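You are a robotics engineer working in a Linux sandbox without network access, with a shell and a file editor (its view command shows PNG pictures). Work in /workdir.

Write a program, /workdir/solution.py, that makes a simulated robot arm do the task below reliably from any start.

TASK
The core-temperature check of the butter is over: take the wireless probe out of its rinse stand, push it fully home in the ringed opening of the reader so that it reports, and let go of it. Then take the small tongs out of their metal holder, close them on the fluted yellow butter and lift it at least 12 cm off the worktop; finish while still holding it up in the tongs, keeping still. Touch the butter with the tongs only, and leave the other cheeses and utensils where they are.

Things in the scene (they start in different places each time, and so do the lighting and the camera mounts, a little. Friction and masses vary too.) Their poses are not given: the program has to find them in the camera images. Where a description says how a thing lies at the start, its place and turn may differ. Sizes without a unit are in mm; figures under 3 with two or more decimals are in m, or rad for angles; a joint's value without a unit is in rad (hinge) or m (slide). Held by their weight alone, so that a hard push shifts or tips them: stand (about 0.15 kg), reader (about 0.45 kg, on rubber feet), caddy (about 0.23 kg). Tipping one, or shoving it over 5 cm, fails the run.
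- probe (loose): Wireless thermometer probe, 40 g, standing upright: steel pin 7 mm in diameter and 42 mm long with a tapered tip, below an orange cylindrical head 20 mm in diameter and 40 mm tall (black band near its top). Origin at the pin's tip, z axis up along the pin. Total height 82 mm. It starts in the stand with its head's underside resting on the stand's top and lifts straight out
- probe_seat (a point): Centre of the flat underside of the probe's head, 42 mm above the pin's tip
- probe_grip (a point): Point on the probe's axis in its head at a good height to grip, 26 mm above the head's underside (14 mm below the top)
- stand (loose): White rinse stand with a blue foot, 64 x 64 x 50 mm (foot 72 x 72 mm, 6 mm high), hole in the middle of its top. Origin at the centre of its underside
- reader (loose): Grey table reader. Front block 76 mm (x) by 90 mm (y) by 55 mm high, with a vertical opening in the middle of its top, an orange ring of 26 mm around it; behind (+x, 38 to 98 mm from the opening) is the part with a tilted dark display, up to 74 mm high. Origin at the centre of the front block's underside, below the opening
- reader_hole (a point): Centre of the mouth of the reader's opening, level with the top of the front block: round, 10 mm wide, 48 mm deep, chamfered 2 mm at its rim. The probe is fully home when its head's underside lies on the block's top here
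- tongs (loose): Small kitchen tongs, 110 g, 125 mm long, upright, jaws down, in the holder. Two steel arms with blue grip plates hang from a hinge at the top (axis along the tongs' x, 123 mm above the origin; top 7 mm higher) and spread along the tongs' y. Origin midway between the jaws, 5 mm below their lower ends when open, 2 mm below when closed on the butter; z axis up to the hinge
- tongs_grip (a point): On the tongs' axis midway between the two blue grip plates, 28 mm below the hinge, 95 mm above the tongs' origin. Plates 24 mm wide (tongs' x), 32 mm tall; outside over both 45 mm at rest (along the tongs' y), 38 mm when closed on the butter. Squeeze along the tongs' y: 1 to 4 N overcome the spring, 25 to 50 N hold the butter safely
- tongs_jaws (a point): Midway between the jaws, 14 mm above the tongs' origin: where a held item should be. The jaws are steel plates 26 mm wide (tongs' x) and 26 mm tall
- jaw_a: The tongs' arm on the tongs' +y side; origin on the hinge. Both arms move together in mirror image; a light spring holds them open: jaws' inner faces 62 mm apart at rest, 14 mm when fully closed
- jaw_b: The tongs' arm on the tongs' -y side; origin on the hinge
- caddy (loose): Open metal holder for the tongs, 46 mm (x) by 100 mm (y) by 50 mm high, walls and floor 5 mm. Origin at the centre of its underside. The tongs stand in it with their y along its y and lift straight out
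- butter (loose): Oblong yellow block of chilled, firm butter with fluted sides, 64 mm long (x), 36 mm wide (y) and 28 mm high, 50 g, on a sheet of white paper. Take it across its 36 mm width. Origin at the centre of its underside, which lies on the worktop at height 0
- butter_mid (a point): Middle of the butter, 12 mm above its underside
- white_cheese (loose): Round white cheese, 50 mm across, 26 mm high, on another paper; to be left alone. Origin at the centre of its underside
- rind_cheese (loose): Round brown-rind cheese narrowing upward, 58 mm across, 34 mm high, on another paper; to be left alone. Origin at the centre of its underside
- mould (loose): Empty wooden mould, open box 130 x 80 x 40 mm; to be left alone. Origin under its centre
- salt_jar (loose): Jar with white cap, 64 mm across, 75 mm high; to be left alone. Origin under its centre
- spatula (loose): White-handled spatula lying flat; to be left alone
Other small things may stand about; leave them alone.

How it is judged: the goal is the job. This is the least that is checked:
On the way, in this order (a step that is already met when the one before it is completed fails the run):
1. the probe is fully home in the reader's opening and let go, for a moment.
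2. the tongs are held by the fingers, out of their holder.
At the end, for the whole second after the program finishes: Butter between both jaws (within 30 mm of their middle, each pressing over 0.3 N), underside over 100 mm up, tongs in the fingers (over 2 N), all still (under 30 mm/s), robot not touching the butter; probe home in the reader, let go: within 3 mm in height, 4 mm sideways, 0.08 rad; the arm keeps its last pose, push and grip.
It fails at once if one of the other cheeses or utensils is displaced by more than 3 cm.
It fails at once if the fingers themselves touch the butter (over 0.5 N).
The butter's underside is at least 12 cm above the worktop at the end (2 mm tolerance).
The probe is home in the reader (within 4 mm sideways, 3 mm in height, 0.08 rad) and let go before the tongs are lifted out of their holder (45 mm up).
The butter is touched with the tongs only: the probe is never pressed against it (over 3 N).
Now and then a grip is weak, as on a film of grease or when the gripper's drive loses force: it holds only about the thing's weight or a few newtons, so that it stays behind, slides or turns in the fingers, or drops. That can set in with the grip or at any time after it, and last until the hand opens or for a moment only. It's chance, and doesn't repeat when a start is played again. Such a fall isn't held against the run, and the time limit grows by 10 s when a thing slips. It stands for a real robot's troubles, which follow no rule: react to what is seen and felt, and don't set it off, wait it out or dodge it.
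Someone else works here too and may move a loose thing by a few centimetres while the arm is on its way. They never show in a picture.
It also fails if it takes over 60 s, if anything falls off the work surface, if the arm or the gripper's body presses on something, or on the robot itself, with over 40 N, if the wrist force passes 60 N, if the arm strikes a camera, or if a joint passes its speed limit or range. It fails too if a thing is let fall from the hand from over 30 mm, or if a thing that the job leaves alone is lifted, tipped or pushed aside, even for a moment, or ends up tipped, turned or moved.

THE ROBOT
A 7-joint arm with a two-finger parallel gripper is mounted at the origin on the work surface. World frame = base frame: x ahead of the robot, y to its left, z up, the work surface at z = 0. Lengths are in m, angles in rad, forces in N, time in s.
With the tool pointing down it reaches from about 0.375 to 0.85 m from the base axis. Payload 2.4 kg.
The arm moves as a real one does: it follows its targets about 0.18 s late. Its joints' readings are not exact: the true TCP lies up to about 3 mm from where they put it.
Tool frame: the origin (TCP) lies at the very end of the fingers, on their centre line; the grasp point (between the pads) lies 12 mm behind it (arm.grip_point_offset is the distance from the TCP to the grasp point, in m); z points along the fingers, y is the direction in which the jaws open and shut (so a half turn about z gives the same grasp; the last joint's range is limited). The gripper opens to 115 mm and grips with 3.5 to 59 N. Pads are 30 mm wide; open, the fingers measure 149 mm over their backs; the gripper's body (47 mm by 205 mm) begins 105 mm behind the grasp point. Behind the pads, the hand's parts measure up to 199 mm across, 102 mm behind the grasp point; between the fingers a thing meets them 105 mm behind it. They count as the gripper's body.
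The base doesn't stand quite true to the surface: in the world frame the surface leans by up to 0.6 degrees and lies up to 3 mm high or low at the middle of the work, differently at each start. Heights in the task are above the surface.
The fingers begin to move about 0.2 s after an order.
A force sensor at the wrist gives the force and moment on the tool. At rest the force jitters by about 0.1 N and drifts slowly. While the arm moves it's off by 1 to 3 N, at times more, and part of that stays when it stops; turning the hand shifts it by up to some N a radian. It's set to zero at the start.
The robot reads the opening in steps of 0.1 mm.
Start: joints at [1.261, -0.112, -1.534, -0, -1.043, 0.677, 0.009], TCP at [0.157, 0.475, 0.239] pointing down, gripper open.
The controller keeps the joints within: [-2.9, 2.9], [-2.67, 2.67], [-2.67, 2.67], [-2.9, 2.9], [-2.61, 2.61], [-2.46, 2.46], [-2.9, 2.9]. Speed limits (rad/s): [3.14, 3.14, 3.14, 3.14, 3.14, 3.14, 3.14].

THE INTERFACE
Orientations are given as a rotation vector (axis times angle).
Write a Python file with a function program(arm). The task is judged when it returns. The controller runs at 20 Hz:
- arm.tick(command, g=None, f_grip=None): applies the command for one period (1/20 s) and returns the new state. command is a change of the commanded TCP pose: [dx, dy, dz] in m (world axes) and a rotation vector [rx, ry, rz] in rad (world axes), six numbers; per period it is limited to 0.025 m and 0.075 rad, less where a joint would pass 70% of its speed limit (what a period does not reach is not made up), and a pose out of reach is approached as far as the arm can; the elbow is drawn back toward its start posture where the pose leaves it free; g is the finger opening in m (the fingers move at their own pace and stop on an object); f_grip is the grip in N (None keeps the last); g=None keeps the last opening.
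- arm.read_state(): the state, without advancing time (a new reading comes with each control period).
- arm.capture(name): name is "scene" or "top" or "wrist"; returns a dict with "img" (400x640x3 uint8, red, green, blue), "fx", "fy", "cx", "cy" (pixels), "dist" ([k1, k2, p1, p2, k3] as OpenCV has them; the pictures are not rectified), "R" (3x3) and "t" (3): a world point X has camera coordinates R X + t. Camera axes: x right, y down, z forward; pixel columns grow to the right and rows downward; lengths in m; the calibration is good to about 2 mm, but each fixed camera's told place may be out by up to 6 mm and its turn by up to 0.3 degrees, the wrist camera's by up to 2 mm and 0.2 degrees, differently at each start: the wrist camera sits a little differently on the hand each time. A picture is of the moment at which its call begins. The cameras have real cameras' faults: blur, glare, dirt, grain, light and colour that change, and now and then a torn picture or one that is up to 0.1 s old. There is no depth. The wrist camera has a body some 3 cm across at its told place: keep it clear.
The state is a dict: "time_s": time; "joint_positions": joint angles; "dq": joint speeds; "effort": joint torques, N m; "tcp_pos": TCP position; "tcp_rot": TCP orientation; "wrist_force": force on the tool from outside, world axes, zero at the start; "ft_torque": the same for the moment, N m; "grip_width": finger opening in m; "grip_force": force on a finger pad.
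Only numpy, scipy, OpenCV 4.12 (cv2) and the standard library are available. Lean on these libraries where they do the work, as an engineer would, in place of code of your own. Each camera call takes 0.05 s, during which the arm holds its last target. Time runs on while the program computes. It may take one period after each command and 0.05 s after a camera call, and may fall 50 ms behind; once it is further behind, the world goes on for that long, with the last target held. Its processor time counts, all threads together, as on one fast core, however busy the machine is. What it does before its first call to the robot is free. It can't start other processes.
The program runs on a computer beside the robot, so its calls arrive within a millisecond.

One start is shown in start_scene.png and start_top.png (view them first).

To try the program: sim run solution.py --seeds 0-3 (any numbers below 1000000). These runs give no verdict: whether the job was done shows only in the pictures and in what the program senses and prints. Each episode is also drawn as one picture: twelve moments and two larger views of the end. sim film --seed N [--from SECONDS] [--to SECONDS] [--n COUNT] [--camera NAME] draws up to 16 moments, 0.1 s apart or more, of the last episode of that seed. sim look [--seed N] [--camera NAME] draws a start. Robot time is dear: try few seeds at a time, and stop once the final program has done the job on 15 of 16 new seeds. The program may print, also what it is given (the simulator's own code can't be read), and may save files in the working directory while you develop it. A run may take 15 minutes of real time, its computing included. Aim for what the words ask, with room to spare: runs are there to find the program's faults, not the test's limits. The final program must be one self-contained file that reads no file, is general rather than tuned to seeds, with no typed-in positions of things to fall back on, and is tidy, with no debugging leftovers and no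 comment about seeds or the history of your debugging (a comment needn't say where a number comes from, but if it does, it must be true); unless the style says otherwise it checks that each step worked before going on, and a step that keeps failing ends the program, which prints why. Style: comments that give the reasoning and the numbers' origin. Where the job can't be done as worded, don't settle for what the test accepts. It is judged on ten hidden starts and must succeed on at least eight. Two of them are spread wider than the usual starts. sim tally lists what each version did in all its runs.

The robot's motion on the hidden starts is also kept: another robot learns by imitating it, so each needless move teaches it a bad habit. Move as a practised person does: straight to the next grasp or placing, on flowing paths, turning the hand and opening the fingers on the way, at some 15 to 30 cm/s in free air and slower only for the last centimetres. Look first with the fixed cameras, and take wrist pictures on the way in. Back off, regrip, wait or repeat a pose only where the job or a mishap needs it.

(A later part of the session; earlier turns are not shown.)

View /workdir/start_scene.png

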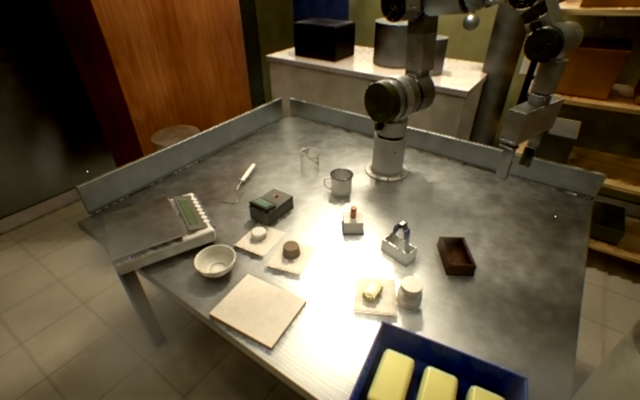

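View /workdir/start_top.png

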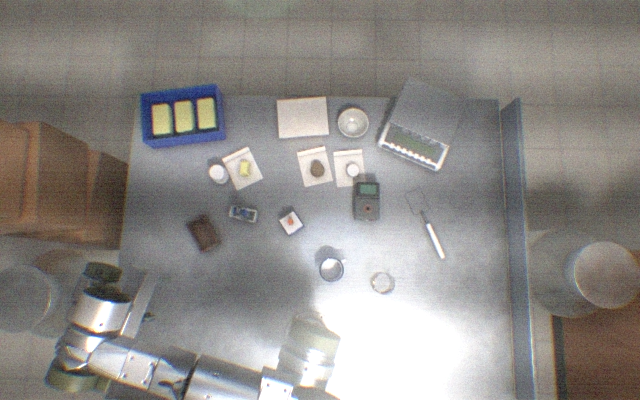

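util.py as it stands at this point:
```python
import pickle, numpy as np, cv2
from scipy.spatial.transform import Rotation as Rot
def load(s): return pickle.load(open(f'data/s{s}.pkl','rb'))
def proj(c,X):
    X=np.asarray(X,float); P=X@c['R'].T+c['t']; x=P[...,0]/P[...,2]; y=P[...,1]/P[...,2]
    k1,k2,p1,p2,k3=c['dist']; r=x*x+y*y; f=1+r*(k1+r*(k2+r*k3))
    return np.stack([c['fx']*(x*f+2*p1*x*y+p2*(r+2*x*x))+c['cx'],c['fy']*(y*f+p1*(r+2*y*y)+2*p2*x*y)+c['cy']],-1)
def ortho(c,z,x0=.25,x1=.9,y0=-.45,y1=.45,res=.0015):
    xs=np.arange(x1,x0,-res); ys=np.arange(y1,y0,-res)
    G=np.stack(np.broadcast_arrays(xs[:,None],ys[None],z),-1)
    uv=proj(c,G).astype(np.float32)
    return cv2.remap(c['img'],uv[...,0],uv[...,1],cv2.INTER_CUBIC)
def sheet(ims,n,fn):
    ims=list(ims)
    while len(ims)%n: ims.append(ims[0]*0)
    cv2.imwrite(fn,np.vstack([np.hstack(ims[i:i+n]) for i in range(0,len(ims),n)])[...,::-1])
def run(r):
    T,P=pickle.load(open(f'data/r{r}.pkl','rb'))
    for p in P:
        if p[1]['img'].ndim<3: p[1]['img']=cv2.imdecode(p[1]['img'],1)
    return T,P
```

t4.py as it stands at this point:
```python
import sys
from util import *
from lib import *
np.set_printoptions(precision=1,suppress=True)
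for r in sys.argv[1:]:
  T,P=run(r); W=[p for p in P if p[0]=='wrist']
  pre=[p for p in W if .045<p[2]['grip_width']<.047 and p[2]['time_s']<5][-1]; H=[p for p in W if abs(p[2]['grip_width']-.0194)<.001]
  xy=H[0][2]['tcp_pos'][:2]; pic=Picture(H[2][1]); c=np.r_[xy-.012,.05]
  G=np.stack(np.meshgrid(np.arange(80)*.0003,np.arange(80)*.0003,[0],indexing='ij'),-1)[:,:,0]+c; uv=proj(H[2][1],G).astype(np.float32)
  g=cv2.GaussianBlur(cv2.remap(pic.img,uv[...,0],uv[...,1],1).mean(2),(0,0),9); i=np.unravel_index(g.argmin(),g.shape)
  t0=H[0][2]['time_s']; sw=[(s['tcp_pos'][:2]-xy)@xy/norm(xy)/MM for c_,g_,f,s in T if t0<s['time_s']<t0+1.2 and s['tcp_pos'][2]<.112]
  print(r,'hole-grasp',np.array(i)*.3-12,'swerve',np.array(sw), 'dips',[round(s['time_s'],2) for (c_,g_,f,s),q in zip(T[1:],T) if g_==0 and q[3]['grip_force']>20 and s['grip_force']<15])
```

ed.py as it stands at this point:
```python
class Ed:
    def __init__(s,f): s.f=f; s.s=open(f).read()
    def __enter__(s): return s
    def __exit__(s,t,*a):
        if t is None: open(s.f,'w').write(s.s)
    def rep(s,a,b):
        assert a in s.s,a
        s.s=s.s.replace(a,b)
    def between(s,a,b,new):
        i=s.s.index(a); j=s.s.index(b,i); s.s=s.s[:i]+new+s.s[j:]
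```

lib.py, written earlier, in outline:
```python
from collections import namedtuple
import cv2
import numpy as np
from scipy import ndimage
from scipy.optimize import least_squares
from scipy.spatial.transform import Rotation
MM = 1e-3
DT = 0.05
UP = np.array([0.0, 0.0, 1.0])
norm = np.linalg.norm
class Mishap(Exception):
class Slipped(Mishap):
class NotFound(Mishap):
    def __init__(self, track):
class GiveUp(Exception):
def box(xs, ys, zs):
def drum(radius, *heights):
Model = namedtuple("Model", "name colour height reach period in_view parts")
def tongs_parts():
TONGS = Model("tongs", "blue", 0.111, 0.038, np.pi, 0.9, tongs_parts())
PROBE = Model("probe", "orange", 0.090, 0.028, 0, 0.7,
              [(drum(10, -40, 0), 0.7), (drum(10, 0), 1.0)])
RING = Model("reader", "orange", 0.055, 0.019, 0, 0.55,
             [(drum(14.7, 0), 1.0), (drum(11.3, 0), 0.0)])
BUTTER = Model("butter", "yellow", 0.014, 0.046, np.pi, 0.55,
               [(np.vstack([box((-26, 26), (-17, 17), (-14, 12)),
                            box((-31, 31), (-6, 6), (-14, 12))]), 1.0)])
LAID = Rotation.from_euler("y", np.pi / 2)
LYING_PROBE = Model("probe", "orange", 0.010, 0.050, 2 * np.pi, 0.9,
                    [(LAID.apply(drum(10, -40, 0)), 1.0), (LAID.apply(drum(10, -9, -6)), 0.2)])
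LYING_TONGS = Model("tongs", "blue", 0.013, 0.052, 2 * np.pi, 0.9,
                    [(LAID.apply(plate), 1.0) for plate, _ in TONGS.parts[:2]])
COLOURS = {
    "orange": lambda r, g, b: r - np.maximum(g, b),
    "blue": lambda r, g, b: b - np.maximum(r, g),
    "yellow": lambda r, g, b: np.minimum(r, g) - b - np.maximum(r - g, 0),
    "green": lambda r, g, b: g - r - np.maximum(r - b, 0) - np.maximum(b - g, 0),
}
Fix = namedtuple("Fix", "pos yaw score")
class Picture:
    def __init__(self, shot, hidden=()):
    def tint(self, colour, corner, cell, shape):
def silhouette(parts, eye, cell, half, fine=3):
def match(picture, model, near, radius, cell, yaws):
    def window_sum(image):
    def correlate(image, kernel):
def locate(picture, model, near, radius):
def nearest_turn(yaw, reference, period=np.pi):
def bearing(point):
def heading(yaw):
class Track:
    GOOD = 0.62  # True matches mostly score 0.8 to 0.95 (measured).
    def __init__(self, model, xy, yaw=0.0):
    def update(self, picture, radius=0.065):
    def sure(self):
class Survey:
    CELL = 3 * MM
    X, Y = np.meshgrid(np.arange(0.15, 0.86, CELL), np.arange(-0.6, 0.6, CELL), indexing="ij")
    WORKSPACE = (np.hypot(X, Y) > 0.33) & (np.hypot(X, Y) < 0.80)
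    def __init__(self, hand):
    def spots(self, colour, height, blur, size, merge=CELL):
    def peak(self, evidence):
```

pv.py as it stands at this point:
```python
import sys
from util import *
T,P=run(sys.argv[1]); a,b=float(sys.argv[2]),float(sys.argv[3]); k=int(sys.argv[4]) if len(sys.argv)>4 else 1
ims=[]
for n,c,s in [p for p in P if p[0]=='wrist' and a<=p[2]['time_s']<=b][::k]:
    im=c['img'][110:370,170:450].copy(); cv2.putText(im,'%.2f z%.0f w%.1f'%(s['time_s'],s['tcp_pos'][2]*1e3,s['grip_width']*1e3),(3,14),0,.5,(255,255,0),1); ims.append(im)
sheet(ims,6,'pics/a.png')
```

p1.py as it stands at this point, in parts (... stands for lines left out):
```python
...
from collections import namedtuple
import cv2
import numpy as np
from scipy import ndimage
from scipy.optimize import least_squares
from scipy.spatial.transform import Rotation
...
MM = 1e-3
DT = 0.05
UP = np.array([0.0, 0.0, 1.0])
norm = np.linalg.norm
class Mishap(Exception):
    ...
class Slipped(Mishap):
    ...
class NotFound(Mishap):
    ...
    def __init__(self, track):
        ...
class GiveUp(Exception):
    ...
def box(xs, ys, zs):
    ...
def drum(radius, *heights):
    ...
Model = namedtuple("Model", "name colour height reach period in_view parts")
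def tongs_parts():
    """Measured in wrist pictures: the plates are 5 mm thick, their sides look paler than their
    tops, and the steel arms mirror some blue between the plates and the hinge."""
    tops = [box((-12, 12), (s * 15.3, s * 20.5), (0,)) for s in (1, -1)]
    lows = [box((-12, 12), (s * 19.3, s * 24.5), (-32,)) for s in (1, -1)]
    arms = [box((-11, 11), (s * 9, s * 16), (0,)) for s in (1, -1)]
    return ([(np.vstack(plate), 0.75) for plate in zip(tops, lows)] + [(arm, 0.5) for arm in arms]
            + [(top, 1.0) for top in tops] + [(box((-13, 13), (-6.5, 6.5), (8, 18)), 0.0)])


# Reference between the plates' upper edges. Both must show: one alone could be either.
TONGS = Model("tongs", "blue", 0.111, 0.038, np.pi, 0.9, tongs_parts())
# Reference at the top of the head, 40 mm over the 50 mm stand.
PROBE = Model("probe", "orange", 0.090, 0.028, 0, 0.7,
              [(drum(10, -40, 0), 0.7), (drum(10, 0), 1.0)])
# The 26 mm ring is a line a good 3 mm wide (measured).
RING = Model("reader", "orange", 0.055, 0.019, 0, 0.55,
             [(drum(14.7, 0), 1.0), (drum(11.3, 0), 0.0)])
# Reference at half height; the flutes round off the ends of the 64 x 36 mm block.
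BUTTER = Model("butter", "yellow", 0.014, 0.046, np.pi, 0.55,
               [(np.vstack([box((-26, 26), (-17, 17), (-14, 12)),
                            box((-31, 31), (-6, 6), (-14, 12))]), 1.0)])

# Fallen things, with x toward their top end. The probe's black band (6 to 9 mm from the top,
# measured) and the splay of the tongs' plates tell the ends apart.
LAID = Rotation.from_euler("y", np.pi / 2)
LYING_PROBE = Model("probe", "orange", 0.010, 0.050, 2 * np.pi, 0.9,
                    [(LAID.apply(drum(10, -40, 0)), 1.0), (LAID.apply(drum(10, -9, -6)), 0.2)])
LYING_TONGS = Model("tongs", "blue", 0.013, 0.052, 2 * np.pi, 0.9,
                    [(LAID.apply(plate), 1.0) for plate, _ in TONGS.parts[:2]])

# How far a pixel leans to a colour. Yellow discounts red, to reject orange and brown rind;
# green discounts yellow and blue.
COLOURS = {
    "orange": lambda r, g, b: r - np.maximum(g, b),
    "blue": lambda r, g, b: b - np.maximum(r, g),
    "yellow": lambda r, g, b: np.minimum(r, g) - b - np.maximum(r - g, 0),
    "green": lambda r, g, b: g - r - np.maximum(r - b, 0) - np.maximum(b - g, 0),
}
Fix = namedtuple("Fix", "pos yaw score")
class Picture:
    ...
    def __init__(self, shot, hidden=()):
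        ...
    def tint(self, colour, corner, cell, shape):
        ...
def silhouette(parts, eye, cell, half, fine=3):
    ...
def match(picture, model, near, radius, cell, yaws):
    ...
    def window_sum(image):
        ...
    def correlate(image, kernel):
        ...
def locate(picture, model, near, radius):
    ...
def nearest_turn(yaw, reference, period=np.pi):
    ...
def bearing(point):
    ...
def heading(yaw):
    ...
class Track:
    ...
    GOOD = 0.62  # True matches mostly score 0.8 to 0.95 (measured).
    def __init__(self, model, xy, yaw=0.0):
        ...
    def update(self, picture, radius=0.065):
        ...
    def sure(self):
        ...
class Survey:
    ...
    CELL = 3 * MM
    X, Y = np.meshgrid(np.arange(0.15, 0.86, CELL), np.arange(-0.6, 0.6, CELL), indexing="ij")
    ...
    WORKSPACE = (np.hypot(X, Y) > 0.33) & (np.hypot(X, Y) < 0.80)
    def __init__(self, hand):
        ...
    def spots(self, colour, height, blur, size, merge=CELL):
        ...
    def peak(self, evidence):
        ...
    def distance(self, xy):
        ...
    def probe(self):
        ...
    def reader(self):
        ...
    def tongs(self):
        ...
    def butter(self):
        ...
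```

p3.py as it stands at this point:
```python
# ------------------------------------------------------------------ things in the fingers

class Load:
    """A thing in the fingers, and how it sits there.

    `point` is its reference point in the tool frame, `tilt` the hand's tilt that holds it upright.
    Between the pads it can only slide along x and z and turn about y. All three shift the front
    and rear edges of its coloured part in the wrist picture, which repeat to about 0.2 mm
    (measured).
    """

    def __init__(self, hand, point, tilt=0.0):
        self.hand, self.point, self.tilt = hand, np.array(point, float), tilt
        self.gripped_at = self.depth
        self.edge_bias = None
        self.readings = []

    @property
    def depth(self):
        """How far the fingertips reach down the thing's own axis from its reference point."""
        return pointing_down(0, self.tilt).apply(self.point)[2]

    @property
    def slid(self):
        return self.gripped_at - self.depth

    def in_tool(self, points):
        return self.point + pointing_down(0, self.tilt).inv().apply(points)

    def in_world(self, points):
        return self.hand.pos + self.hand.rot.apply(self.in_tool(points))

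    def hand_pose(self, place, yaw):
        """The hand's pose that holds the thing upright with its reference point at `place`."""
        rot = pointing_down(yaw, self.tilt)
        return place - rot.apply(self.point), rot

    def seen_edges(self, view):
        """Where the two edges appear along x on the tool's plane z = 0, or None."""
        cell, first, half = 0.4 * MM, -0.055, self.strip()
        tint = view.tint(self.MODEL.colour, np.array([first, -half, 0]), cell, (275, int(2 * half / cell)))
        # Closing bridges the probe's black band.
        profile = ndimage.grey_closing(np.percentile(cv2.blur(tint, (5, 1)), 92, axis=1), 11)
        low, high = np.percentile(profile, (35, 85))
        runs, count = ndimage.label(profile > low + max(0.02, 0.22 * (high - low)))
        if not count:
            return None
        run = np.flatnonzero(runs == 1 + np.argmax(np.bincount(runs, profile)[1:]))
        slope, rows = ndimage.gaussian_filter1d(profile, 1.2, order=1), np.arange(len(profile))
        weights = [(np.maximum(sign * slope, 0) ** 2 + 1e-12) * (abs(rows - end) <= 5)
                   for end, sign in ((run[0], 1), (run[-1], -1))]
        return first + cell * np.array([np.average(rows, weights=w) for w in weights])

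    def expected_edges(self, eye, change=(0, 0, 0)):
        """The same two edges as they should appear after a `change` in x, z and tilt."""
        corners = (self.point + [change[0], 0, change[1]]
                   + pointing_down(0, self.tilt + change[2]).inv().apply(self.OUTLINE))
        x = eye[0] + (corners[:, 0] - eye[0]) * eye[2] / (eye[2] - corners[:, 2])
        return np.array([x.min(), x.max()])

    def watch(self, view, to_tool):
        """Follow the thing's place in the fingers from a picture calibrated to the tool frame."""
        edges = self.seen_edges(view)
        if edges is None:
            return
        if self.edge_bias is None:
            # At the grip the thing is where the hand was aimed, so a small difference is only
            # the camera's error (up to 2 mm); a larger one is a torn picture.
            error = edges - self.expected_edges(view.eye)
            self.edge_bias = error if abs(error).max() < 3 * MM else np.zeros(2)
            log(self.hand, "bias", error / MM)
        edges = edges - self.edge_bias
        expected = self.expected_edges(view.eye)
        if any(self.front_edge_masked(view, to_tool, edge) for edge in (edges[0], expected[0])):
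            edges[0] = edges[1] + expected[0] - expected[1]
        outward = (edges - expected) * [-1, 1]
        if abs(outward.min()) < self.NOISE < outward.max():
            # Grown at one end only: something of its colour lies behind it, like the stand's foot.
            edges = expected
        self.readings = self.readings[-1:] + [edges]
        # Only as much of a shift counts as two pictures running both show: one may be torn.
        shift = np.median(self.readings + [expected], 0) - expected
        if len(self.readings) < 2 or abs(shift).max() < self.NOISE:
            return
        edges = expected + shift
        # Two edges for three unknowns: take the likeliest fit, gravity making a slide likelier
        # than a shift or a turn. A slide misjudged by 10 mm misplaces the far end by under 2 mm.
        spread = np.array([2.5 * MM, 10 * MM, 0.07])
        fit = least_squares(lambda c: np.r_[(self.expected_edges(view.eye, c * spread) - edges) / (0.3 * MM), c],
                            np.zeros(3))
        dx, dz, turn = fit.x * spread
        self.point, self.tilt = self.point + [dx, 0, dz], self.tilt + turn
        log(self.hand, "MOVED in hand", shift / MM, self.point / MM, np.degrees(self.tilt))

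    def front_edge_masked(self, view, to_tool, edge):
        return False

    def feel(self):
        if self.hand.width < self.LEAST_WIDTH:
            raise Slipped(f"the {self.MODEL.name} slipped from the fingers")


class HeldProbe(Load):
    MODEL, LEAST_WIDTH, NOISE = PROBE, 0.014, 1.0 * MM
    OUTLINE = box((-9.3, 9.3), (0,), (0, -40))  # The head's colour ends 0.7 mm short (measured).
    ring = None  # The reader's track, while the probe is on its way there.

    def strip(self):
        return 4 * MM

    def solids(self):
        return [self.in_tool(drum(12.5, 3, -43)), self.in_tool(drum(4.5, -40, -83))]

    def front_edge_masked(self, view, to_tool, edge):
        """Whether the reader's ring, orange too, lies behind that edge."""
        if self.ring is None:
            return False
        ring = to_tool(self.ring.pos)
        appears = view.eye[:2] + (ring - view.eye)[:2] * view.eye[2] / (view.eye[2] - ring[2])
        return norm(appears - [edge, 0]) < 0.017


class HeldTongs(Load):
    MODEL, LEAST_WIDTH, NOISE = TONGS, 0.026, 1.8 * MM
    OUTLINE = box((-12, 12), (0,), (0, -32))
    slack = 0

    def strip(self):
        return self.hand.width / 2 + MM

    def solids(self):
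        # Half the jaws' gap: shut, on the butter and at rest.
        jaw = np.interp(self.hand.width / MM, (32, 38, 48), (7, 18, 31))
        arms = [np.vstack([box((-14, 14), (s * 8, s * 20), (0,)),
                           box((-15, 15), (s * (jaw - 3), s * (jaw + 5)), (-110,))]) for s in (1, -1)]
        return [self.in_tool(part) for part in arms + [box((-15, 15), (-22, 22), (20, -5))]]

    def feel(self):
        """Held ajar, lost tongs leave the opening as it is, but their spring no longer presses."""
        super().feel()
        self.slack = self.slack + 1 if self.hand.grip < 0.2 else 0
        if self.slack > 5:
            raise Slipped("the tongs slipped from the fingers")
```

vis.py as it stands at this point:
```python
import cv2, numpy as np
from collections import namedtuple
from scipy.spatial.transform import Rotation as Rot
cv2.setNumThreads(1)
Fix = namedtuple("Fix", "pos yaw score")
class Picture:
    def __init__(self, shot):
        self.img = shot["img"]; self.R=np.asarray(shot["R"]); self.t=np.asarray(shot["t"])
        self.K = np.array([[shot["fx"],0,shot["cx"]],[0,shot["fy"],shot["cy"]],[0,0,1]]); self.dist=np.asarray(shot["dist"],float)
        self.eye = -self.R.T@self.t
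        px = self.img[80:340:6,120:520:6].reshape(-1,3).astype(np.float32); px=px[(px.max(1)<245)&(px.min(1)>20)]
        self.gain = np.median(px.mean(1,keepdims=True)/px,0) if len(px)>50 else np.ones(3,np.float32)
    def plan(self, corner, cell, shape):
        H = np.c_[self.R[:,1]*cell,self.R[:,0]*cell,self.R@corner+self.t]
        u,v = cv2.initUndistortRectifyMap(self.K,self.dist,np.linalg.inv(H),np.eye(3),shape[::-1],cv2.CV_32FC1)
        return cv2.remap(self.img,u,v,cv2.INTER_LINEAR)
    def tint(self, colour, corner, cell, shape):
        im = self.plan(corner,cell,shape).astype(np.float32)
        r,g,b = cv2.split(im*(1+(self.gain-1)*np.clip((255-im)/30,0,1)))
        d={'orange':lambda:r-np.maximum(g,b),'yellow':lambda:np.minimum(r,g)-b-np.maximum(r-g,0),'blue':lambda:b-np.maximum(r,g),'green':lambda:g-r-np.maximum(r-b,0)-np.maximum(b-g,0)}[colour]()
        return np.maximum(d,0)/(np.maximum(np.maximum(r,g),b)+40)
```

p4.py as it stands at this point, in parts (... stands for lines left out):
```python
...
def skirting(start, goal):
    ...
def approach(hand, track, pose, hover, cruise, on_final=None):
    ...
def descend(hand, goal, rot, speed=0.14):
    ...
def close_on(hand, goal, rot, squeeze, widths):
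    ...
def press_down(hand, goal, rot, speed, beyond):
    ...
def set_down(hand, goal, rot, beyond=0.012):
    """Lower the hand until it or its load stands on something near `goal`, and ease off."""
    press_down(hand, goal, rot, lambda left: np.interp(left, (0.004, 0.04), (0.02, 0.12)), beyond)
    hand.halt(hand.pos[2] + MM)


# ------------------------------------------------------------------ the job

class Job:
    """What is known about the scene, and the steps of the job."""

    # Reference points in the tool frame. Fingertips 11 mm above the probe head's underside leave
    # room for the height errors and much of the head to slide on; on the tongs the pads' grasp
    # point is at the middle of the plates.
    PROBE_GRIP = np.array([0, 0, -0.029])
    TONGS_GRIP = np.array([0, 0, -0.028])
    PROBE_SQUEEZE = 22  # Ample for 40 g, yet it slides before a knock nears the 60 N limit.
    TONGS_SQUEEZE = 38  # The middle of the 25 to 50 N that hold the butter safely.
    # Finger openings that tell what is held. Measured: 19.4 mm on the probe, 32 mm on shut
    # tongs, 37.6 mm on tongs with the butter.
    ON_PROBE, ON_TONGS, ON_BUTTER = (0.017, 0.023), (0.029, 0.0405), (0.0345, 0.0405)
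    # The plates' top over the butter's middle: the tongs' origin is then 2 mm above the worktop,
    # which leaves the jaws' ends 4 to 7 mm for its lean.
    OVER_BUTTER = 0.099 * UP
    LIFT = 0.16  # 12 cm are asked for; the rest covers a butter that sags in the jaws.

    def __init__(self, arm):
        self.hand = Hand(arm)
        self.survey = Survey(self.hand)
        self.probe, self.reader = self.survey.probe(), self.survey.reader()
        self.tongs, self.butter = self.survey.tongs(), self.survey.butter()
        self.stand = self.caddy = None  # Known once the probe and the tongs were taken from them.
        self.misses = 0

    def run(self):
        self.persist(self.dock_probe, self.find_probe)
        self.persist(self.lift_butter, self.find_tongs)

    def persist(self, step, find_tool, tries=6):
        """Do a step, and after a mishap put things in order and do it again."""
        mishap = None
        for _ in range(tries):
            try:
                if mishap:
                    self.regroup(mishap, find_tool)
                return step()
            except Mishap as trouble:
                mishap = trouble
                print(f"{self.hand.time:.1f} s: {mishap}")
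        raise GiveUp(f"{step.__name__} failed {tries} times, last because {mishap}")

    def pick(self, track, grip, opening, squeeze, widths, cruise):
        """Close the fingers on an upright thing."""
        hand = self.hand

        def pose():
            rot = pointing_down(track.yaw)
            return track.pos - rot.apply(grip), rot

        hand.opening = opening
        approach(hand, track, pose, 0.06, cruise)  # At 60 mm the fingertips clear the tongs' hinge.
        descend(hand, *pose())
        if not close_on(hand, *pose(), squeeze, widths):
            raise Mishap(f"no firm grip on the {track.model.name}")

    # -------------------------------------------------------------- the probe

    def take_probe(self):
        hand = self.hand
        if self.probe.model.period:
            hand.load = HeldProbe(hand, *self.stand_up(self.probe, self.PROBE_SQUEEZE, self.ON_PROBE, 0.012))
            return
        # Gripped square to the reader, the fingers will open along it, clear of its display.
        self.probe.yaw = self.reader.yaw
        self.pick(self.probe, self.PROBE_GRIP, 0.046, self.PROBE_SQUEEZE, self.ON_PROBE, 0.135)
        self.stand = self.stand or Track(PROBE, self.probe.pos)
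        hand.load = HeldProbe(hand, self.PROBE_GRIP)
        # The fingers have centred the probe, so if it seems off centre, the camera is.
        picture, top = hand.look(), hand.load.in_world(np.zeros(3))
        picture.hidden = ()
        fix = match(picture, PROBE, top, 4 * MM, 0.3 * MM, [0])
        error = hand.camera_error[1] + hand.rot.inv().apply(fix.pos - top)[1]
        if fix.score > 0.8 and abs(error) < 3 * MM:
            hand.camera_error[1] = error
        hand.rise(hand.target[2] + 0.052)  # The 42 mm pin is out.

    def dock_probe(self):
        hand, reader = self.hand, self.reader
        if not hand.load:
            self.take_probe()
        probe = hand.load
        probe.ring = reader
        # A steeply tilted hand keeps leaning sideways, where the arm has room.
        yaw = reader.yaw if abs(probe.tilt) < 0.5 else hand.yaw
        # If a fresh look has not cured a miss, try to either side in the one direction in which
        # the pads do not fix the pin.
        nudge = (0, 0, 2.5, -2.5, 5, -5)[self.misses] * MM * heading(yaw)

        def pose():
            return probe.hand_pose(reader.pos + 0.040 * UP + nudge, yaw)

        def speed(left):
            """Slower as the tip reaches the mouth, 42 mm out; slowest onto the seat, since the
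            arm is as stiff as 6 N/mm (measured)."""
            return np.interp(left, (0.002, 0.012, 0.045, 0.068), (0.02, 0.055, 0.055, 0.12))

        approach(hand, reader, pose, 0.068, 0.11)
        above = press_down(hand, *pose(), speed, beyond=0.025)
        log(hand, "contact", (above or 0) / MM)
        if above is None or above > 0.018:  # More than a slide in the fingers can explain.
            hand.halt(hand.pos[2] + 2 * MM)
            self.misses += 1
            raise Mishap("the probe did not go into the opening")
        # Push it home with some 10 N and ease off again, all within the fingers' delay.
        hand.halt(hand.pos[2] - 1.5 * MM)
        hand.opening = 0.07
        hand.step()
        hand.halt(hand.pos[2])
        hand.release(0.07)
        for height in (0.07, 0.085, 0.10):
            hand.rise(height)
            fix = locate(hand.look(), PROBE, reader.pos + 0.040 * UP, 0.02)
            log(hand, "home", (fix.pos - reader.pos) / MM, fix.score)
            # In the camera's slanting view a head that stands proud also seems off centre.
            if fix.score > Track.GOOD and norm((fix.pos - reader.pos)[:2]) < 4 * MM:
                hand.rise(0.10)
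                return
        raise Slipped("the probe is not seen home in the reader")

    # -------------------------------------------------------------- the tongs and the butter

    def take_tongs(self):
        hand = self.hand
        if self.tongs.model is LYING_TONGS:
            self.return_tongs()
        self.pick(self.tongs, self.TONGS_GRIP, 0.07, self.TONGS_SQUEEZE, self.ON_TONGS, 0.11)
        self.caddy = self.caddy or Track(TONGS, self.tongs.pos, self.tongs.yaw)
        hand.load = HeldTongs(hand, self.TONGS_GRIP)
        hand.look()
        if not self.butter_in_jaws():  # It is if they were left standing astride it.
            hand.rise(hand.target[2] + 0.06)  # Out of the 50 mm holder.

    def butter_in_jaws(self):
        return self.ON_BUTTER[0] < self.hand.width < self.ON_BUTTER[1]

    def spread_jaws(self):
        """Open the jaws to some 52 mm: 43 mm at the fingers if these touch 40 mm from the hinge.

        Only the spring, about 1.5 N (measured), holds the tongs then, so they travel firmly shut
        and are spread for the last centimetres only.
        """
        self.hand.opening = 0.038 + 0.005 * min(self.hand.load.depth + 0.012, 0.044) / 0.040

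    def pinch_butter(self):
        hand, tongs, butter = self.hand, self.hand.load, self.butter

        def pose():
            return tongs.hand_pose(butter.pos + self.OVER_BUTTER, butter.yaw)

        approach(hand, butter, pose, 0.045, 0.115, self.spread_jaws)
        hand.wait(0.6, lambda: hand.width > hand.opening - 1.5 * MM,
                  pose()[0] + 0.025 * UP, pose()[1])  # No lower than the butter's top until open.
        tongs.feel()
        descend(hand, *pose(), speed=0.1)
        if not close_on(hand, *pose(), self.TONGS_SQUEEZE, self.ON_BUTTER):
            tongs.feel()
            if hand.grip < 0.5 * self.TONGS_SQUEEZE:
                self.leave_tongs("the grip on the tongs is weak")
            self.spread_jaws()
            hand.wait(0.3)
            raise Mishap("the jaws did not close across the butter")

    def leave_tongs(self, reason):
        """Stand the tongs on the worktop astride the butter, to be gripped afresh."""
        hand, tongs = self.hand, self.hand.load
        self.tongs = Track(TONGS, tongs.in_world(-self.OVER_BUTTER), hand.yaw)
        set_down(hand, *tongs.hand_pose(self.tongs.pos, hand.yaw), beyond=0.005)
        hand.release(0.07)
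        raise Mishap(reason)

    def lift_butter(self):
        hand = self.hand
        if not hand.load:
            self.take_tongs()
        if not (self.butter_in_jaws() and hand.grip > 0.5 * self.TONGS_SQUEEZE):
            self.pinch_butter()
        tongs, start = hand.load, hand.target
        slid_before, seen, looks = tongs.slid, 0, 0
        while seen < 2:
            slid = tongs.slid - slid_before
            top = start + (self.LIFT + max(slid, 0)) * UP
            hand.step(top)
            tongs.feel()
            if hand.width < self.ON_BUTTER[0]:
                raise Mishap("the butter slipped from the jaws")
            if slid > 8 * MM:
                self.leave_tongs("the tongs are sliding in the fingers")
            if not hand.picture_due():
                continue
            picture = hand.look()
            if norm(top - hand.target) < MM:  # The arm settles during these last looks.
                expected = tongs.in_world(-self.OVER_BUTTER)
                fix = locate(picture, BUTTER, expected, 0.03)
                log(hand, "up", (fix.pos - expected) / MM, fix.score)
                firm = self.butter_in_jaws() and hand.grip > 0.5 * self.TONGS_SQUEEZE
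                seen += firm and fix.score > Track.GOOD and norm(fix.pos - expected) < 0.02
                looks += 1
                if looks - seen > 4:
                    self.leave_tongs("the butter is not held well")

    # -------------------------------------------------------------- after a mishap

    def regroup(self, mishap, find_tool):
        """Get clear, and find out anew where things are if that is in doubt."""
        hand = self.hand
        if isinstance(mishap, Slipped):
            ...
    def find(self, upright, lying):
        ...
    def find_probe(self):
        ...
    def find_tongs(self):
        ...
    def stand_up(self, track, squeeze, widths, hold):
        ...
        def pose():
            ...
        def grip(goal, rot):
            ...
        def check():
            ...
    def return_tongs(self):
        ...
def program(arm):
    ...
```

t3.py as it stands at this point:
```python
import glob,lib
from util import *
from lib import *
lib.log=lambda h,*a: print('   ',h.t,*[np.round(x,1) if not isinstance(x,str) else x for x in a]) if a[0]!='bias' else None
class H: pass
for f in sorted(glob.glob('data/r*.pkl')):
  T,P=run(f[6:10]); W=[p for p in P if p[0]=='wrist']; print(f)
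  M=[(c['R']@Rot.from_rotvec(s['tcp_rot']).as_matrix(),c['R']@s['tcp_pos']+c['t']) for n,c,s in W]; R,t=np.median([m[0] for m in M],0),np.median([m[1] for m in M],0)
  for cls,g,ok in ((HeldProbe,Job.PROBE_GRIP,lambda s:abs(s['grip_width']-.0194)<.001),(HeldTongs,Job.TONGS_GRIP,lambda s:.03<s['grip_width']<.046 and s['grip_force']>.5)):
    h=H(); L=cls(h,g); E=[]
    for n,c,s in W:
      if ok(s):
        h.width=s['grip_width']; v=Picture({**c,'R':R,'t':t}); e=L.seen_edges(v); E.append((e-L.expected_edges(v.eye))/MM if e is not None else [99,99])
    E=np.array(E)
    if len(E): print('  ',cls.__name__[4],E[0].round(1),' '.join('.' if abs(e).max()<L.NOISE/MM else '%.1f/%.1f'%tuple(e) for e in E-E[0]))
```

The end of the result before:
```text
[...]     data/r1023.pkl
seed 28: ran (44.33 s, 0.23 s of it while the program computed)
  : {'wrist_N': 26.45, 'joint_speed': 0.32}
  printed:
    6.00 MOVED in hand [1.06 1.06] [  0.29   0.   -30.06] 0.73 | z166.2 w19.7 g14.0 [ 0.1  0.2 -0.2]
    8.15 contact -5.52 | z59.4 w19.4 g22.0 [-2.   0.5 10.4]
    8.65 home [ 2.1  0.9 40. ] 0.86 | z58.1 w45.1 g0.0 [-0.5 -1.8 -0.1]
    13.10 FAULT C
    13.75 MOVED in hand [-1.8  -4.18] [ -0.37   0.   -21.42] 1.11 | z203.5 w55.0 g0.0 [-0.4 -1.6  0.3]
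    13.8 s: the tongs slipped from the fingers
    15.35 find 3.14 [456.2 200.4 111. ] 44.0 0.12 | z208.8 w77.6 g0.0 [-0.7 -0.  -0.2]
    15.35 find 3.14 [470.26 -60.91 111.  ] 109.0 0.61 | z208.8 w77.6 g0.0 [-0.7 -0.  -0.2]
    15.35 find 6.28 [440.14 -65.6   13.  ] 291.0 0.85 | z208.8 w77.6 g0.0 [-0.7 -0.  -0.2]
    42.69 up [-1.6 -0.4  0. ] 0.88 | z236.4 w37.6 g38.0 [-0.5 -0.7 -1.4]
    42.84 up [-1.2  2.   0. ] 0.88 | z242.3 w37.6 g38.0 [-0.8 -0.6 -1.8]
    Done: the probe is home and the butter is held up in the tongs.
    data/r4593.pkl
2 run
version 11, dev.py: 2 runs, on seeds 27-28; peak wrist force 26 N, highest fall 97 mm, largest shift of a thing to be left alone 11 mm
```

```bash
cd /workdir; python3 -c "
from util import *
ims=[]
for r,ts in (('9136',(6.8,9,12)),('1023',(14.55,15.5,16.7)),('8498',(14.5,14.8,15.25)),('4593',(15.35,19,38))):
  T,P=run(r)
  for t in ts:
    n,c,s=min(P,key=lambda p:abs(p[2]['time_s']-t)); im=c['img'].copy(); cv2.putText(im,'%.2f'%s['time_s'],(3,14),0,.5,(255,0,0),1); ims.append(im)
sheet(ims,3,'pics/a.png')"; ls -t pics | head -12; python3 t4.py 5318 8498 1023
```

View /workdir/pics/a.png

```bash
cd /workdir; sim film --seed 22 --from 7 --to 31 --n 16 --camera scene; cp pics/$(ls -t pics | head -1) pics/b.png
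```

View /workdir/pics/b.png

```text
a.png
film_48_28.png
film_48_27.png
film_46_26.png
film_45_25.png
film_44_24.png
film_43_23.png
film_43_22.png
film_41_21.png
film_41_20.png
film_41_19.png
film_41_18.png
5318 hole-grasp [-0.6  0.6] swerve [ 0.   0.   0.   0.3  0.9  0.3  0.3 -0.5 -1.4 -1.3 -0.9  1.4] dips [15.45]
8498 hole-grasp [-0.6  0.3] swerve [ 0.   0.   0.1  0.1  0.9  0.6  0.4 -0.4 -1.5 -1.5 -0.9  1.5] dips [13.1]
1023 hole-grasp [1.2 0. ] swerve [-0.  -0.   0.   0.1  0.6  0.5  0.5 -0.5 -1.2 -1.  -0.6  1.5] dips [12.65]
```

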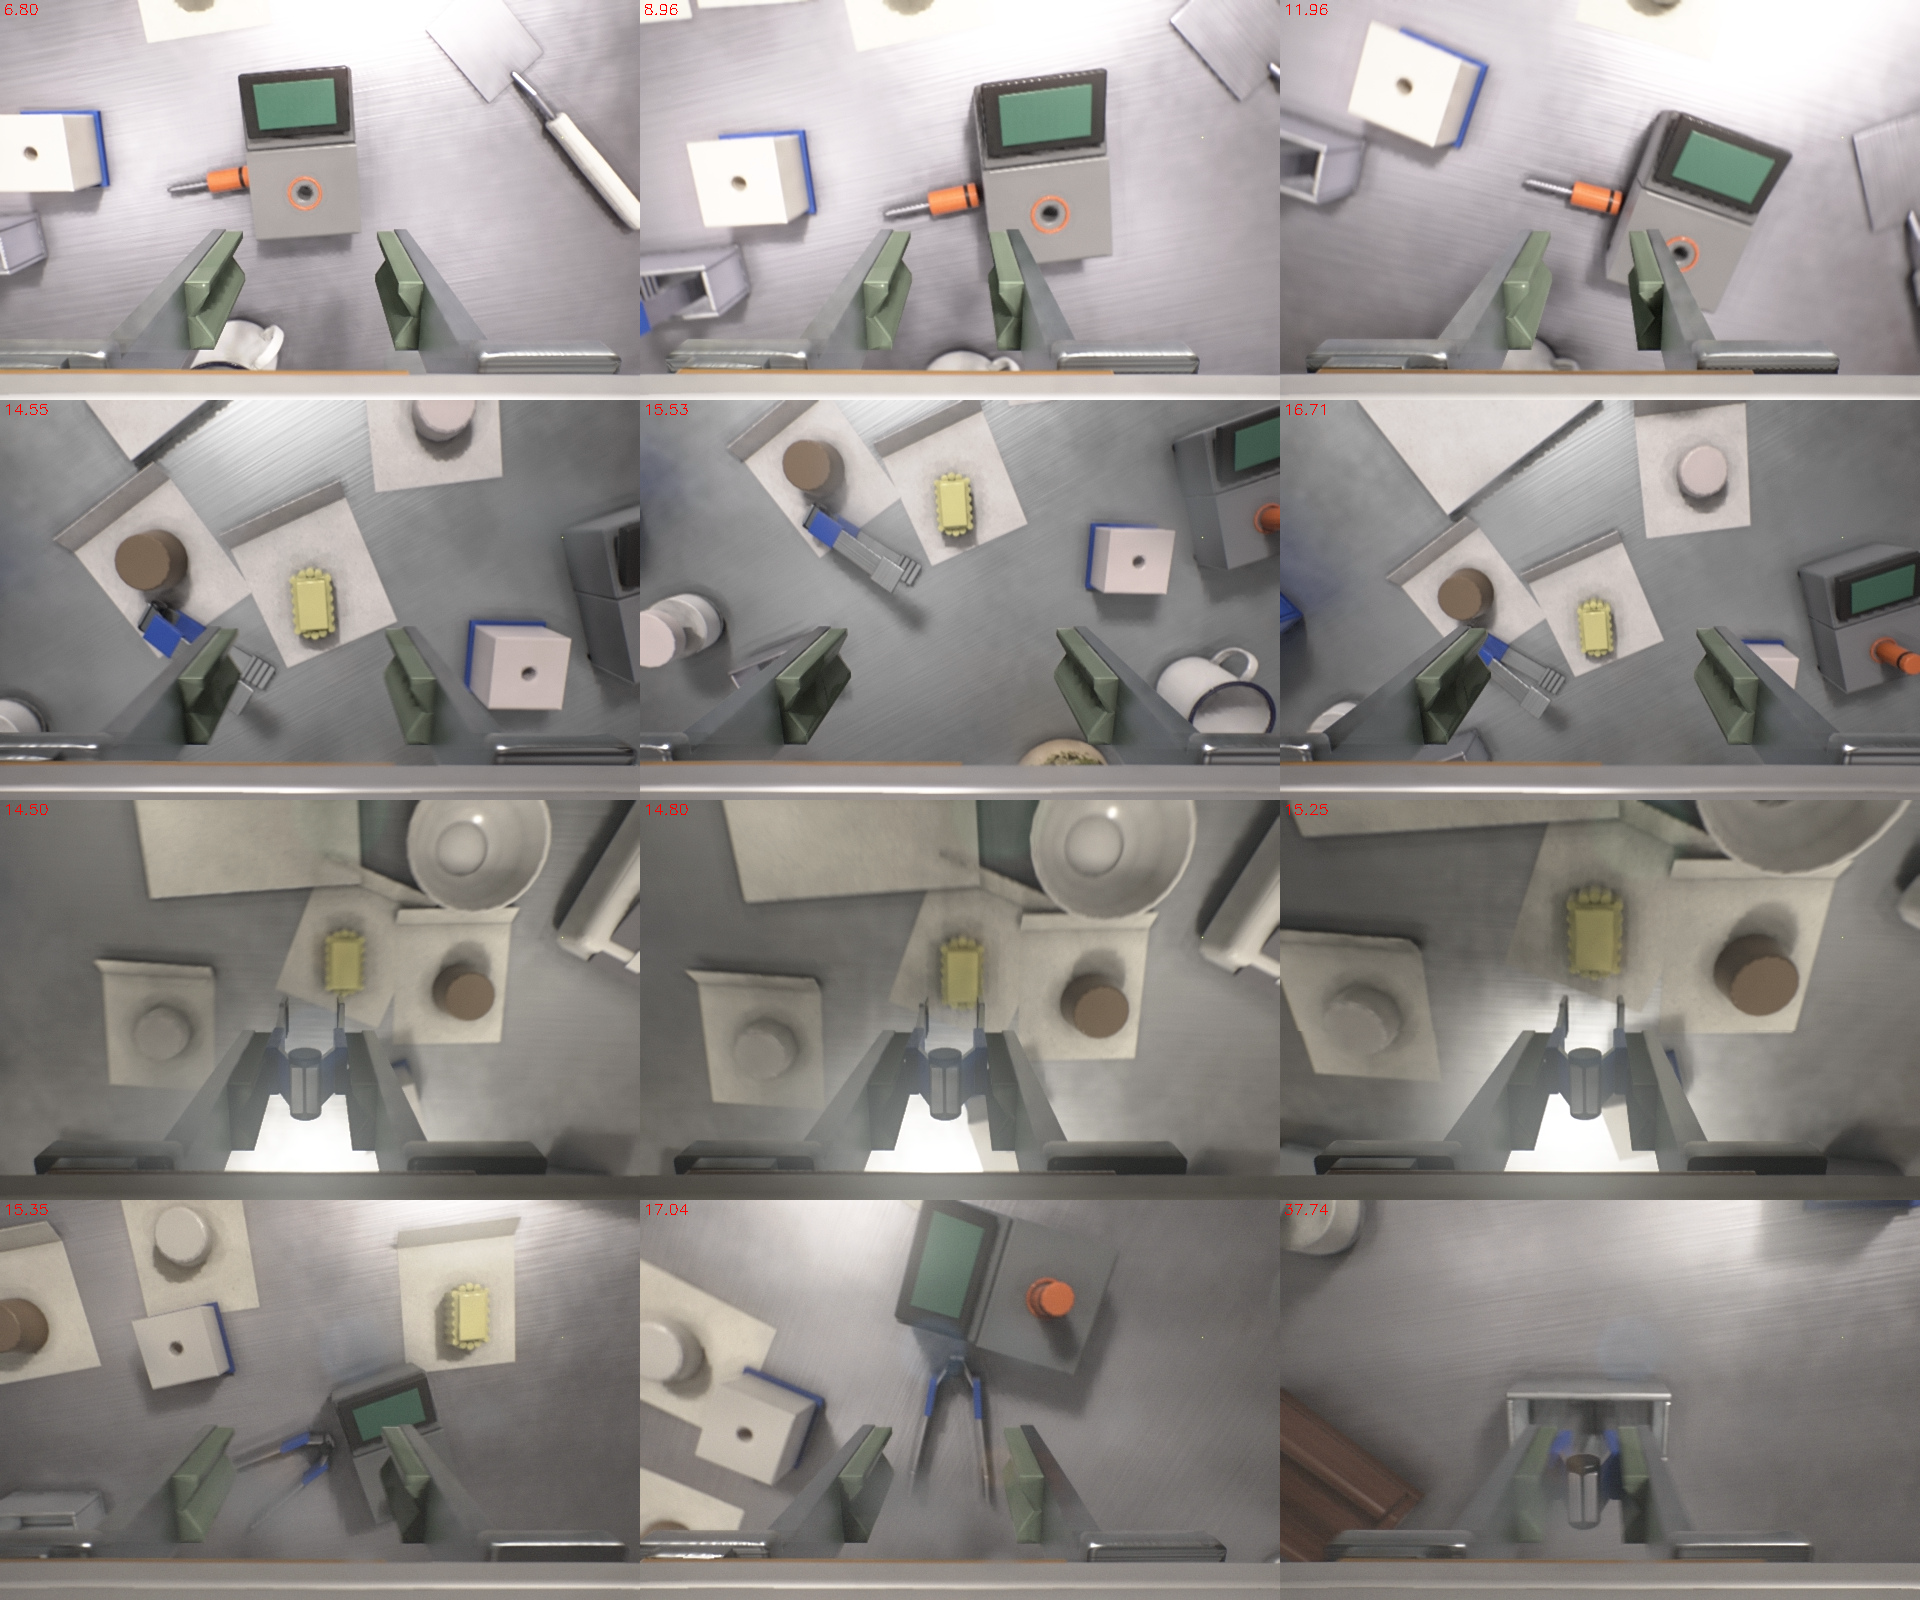

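```text
picture: /workdir/pics/part_0_22.png
```

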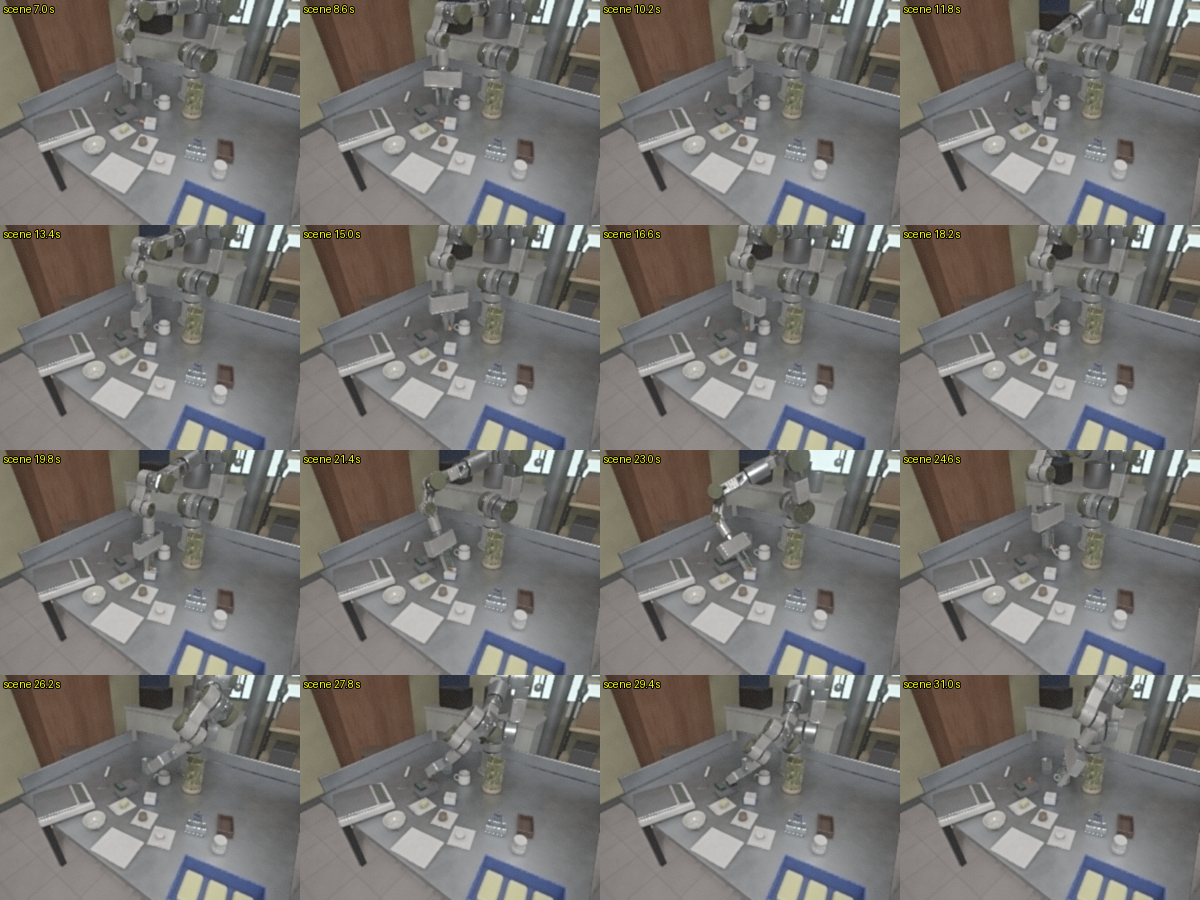

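```bash
cd /workdir; python3 - <<'E'
from ed import Ed
with Ed('p1.py') as e:
    e.rep('LYING_PROBE = Model("probe", "orange"','LYING_PROBE = Model("probe", "bright orange"')
    e.rep("drum(10, -9, -6)), 0.2)","drum(10, -10, -6)), 0.1)"); e.rep("6 to 9 mm","6 to 10 mm")
    e.rep('''    "blue": lambda''','''    "bright orange": lambda r, g, b: (r - np.maximum(g, b)) * r / 140,  # Shows up the black band.
    "blue": lambda''')
with Ed('p3.py') as e:
    e.between("        self.readings = self.readings[-1:]","        # Two edges",'''        self.readings = self.readings[-1:] + [edges]
        # Two pictures running must agree, since one may be torn or dazzled.
        if len(self.readings) < 2 or abs(self.readings[0] - edges).max() > 3 * MM:
            return
        shift = np.median(self.readings + [expected], 0) - expected
        if abs(shift).max() < self.NOISE or not self.stirred(view):
            return
        edges = expected + shift
''')
    e.rep('''        self.point, self.tilt = self.point + [dx''','''        if dz < -0.012:  # Nothing slides far upward.
            return
        self.point, self.tilt = self.point + [dx''')
    e.rep('''        self.edge_bias = None
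''','''        self.first_view = self.edge_bias = None
''')
    e.rep('''            error = edges - self.expected_edges(view.eye)
''','''            self.first_view, error = view, edges - self.expected_edges(view.eye)
''')
    e.rep('''        return False

''','''        """Whether the front edge cannot be trusted in this picture."""
        return False

    def stirred(self, view):
        """A second opinion on whether the thing has moved since the grip."""
        return True

''')
    e.rep('''    def feel(self):
        """Held ajar''','''    def stirred(self, view):
        """Glare can wash the dark blue out, but not the outline of the black hinge: has that moved?"""
        def outline(picture, first, length):
            plan = picture.plan(np.array([first, -0.008, -0.045]), 0.4 * MM, (int(length / (0.4 * MM)), 40))
            return np.sqrt(abs(ndimage.gaussian_filter(np.log(plan.mean(2) + 20), 1.2, order=(1, 0))))

        fits = cv2.matchTemplate(outline(view, -0.040, 0.070), outline(self.first_view, -0.020, 0.038),
                                 cv2.TM_CCOEFF_NORMED)[:, 0]
        return fits.max() > fits[48:53].max() + 0.1  # Row 50 is no shift.

    def feel(self):
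        """Held ajar''')
with Ed('p1.py') as e:
    e.between("    def tint(","        # Burnt",'''    def plan(self, corner, cell, shape):
        """The picture cast on the level plane through `corner` (rows along x, columns along y)."""
        to_camera = np.c_[self.R[:, 1] * cell, self.R[:, 0] * cell, self.R @ corner + self.t]
        u, v = cv2.initUndistortRectifyMap(self.K, self.dist, np.linalg.inv(to_camera), np.eye(3),
                                           shape[::-1], cv2.CV_32FC1)
        return cv2.remap(self.img, u, v, cv2.INTER_LINEAR).astype(np.float32)

    def tint(self, colour, corner, cell, shape):
        """A colour's strength over such a plan."""
        plan = self.plan(corner, cell, shape)
''')
with Ed('p4.py') as e:
    e.rep("[:2]) < 4 * MM:\n                hand.rise","[:2]) < 5 * MM:\n                hand.rise")
    e.rep("pose()[0] + 0.025 * UP","pose()[0] + 0.028 * UP")
    e.between("        if not self.butter_in_jaws():  #","    def spread_jaws",'''        astride = norm((self.tongs.pos - self.butter.pos)[:2]) < 0.04 and hand.width > self.ON_BUTTER[0]
        if not astride:
            hand.rise(hand.target[2] + 0.06)  # Out of the 50 mm holder.
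        return astride

''')
    e.rep('''    def take_tongs(self):
''','''    def take_tongs(self):
        """Returns whether they already hold the butter, having been left standing astride it."""
''')
    e.between("    def lift_butter","    # -------------------------------------------------------------- after",'''    def lift_butter(self):
        hand = self.hand
        if hand.load or not self.take_tongs():
            self.pinch_butter()
        tongs, start = hand.load, hand.target
        slid_before, weak, held = tongs.slid, 0, 0
        while held < 6:  # 0.3 s at the top with a firm grip, in which the lagging arm comes to rest.
            if hand.picture_due(0.2):
                hand.look()
            slid = tongs.slid - slid_before
            top = start + (self.LIFT + max(slid, 0)) * UP
            hand.step(top)
            tongs.feel()
            # Firmly squeezed, the tongs stay this far open only with the butter between the jaws.
            if hand.width < self.ON_BUTTER[0]:
                raise Mishap("the butter slipped from the jaws")
            if slid > 8 * MM:
                self.leave_tongs("the tongs are sliding in the fingers")
            weak = weak + 1 if hand.grip < 0.5 * self.TONGS_SQUEEZE else 0
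            held = held + 1 if not weak and norm(top - hand.target) < MM else 0
            if weak > 6:  # The opening tells nothing now, so look.
                if locate(hand.look(), BUTTER, tongs.in_world(-self.OVER_BUTTER), 0.02).score > 0.82:
                    self.leave_tongs("the grip on the tongs has gone weak")
                raise Mishap("the grip went weak and the butter dropped")
        log(hand, "up")

''')
E
cat p1.py p2.py p3.py p4.py > lib.py; cat > t5.py <<'E'
import glob,lib
from util import *
from lib import *
for r,m,near,a,b in (('9136',LYING_PROBE,[.431,-.11,.01],6.7,20),('0814',LYING_PROBE,[.466,-.08,.01],6.9,11),('4593',LYING_TONGS,[.44,-.06,.013],15.3,19)):
  T,P=run(r); print(r,*['%d(%.2f)'%(np.degrees(f.yaw)%360,f.score) for f in [locate(Picture(c),m,np.array(near),.06) for n,c,s in P if a<s['time_s']<b][::2]])
class H: pass
for f in sorted(glob.glob('data/r*.pkl')):
  T,P=run(f[6:10]); W=[p for p in P if p[0]=='wrist']
  M=[(c['R']@Rot.from_rotvec(s['tcp_rot']).as_matrix(),c['R']@s['tcp_pos']+c['t']) for n,c,s in W]; R,t=np.median([m[0] for m in M],0),np.median([m[1] for m in M],0)
  V=[Picture({**c,'R':R,'t':t}) for n,c,s in W if .03<s['grip_width']<.046 and s['grip_force']>.5]
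  if not V: continue
  L=HeldTongs(H(),Job.TONGS_GRIP); L.first_view=V[0]; a=''.join('X' if L.stirred(v) else '.' for v in V[1:])
  for v in V[1:]: v.img=np.roll(v.img,-7,0)
  print(f,a,' shifted:',''.join('X' if L.stirred(v) else '.' for v in V[1:]))
E
python3 t5.py
```

```text
9136 270(0.83) 90(0.83) 270(0.90) 270(0.95) 270(0.95) 271(0.96) 270(0.92) 269(0.91) 270(0.92) 270(0.93) 271(0.95) 271(0.95) 271(0.96) 270(0.92) 270(0.92) 269(0.92) 270(0.93) 271(0.95) 271(0.95) 271(0.96) 270(0.92) 270(0.91) 269(0.92) 270(0.93) 271(0.95) 271(0.95) 271(0.95) 270(0.92) 269(0.91) 269(0.92) 270(0.93) 271(0.95) 271(0.95) 271(0.95) 269(0.92) 270(0.92) 271(0.96) 271(0.96) 270(0.95) 269(0.92)
0814 288(0.83) 285(0.82) 110(0.85) 109(0.90) 111(0.91) 110(0.92) 112(0.91) 111(0.90) 112(0.88) 111(0.86) 112(0.85) 112(0.85)
4593 291(0.85) 291(0.85) 292(0.82) 292(0.81) 292(0.81) 293(0.81)
data/r0105.pkl .....................  shifted: XXXXXXXXXXXXXXXXXXXXX
data/r0540.pkl ....................XXXX  shifted: XXXXXXXXXXXXXXXXXXXXXXXX
data/r0814.pkl ......................  shifted: XXXXXXXXXXXXXXXXXXXXXX
data/r0861.pkl ..XXXXX........XX..  shifted: XXXXXXXXXXXXXXXXXXX
data/r1023.pkl .....X  shifted: XXXXXX
data/r1061.pkl ..................  shifted: XXXXXXXXXXXXXXXXXX
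data/r1129.pkl ......................  shifted: XXXXXXXXXXXXXXXXXXXXXX
data/r1817.pkl ....................  shifted: XXXXXXXXXXXXXXXXXXXX
data/r1827.pkl ....................  shifted: XXXXXXXXXXXXXXXXXXXX
data/r2684.pkl .....................  shifted: XXXXXXXXXXXXXXXXXXXXX
data/r2747.pkl ...................X  shifted: XXXXXXXXXXXXXXXXXXXX
data/r2753.pkl .................  shifted: XXXXXXXXXXXXXXXXX
data/r4450.pkl ...XXXX...........XX..  shifted: XXXXXXXXXXXXXXXXXXXXXX
data/r4514.pkl ...................  shifted: XXXXXXXXXXXXXXXXXXX
data/r4593.pkl ............................  shifted: XXXXXXXXXXXXXXXXXXXXXXXXXXXX
data/r4802.pkl ..............X  shifted: XXXXXXXXXXXXXXX
data/r5263.pkl ...............XXXXX  shifted: XXXXXXXXXXXXXXXXXXXX
data/r5318.pkl ................XX.....XX.........  shifted: XXXXXXXXXXXXXXXXXXXXXXXXXXXXXXXXXX
data/r7342.pkl ...........XXX......  shifted: XXXXXXXXXXXXXXXXXXXX
data/r7881.pkl ....................  shifted: XXXXXXXXXXXXXXXXXXXX
data/r8498.pkl ................XXXXXXXXXXXXXXXX  shifted: XXXXXXXXXXXXXXXXXXXXXXXXXXXXXXXX
data/r8867.pkl ..........XXXXXXXXX  shifted: XXXXXXXXXXXXXXXXXXX
data/r9082.pkl .....................  shifted: XXXXXXXXXXXXXXXXXXXXX
data/r9187.pkl .....................  shifted: XXXXXXXXXXXXXXXXXXXXX
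data/r9371.pkl ..................  shifted: XXXXXXXXXXXXXXXXXX
```

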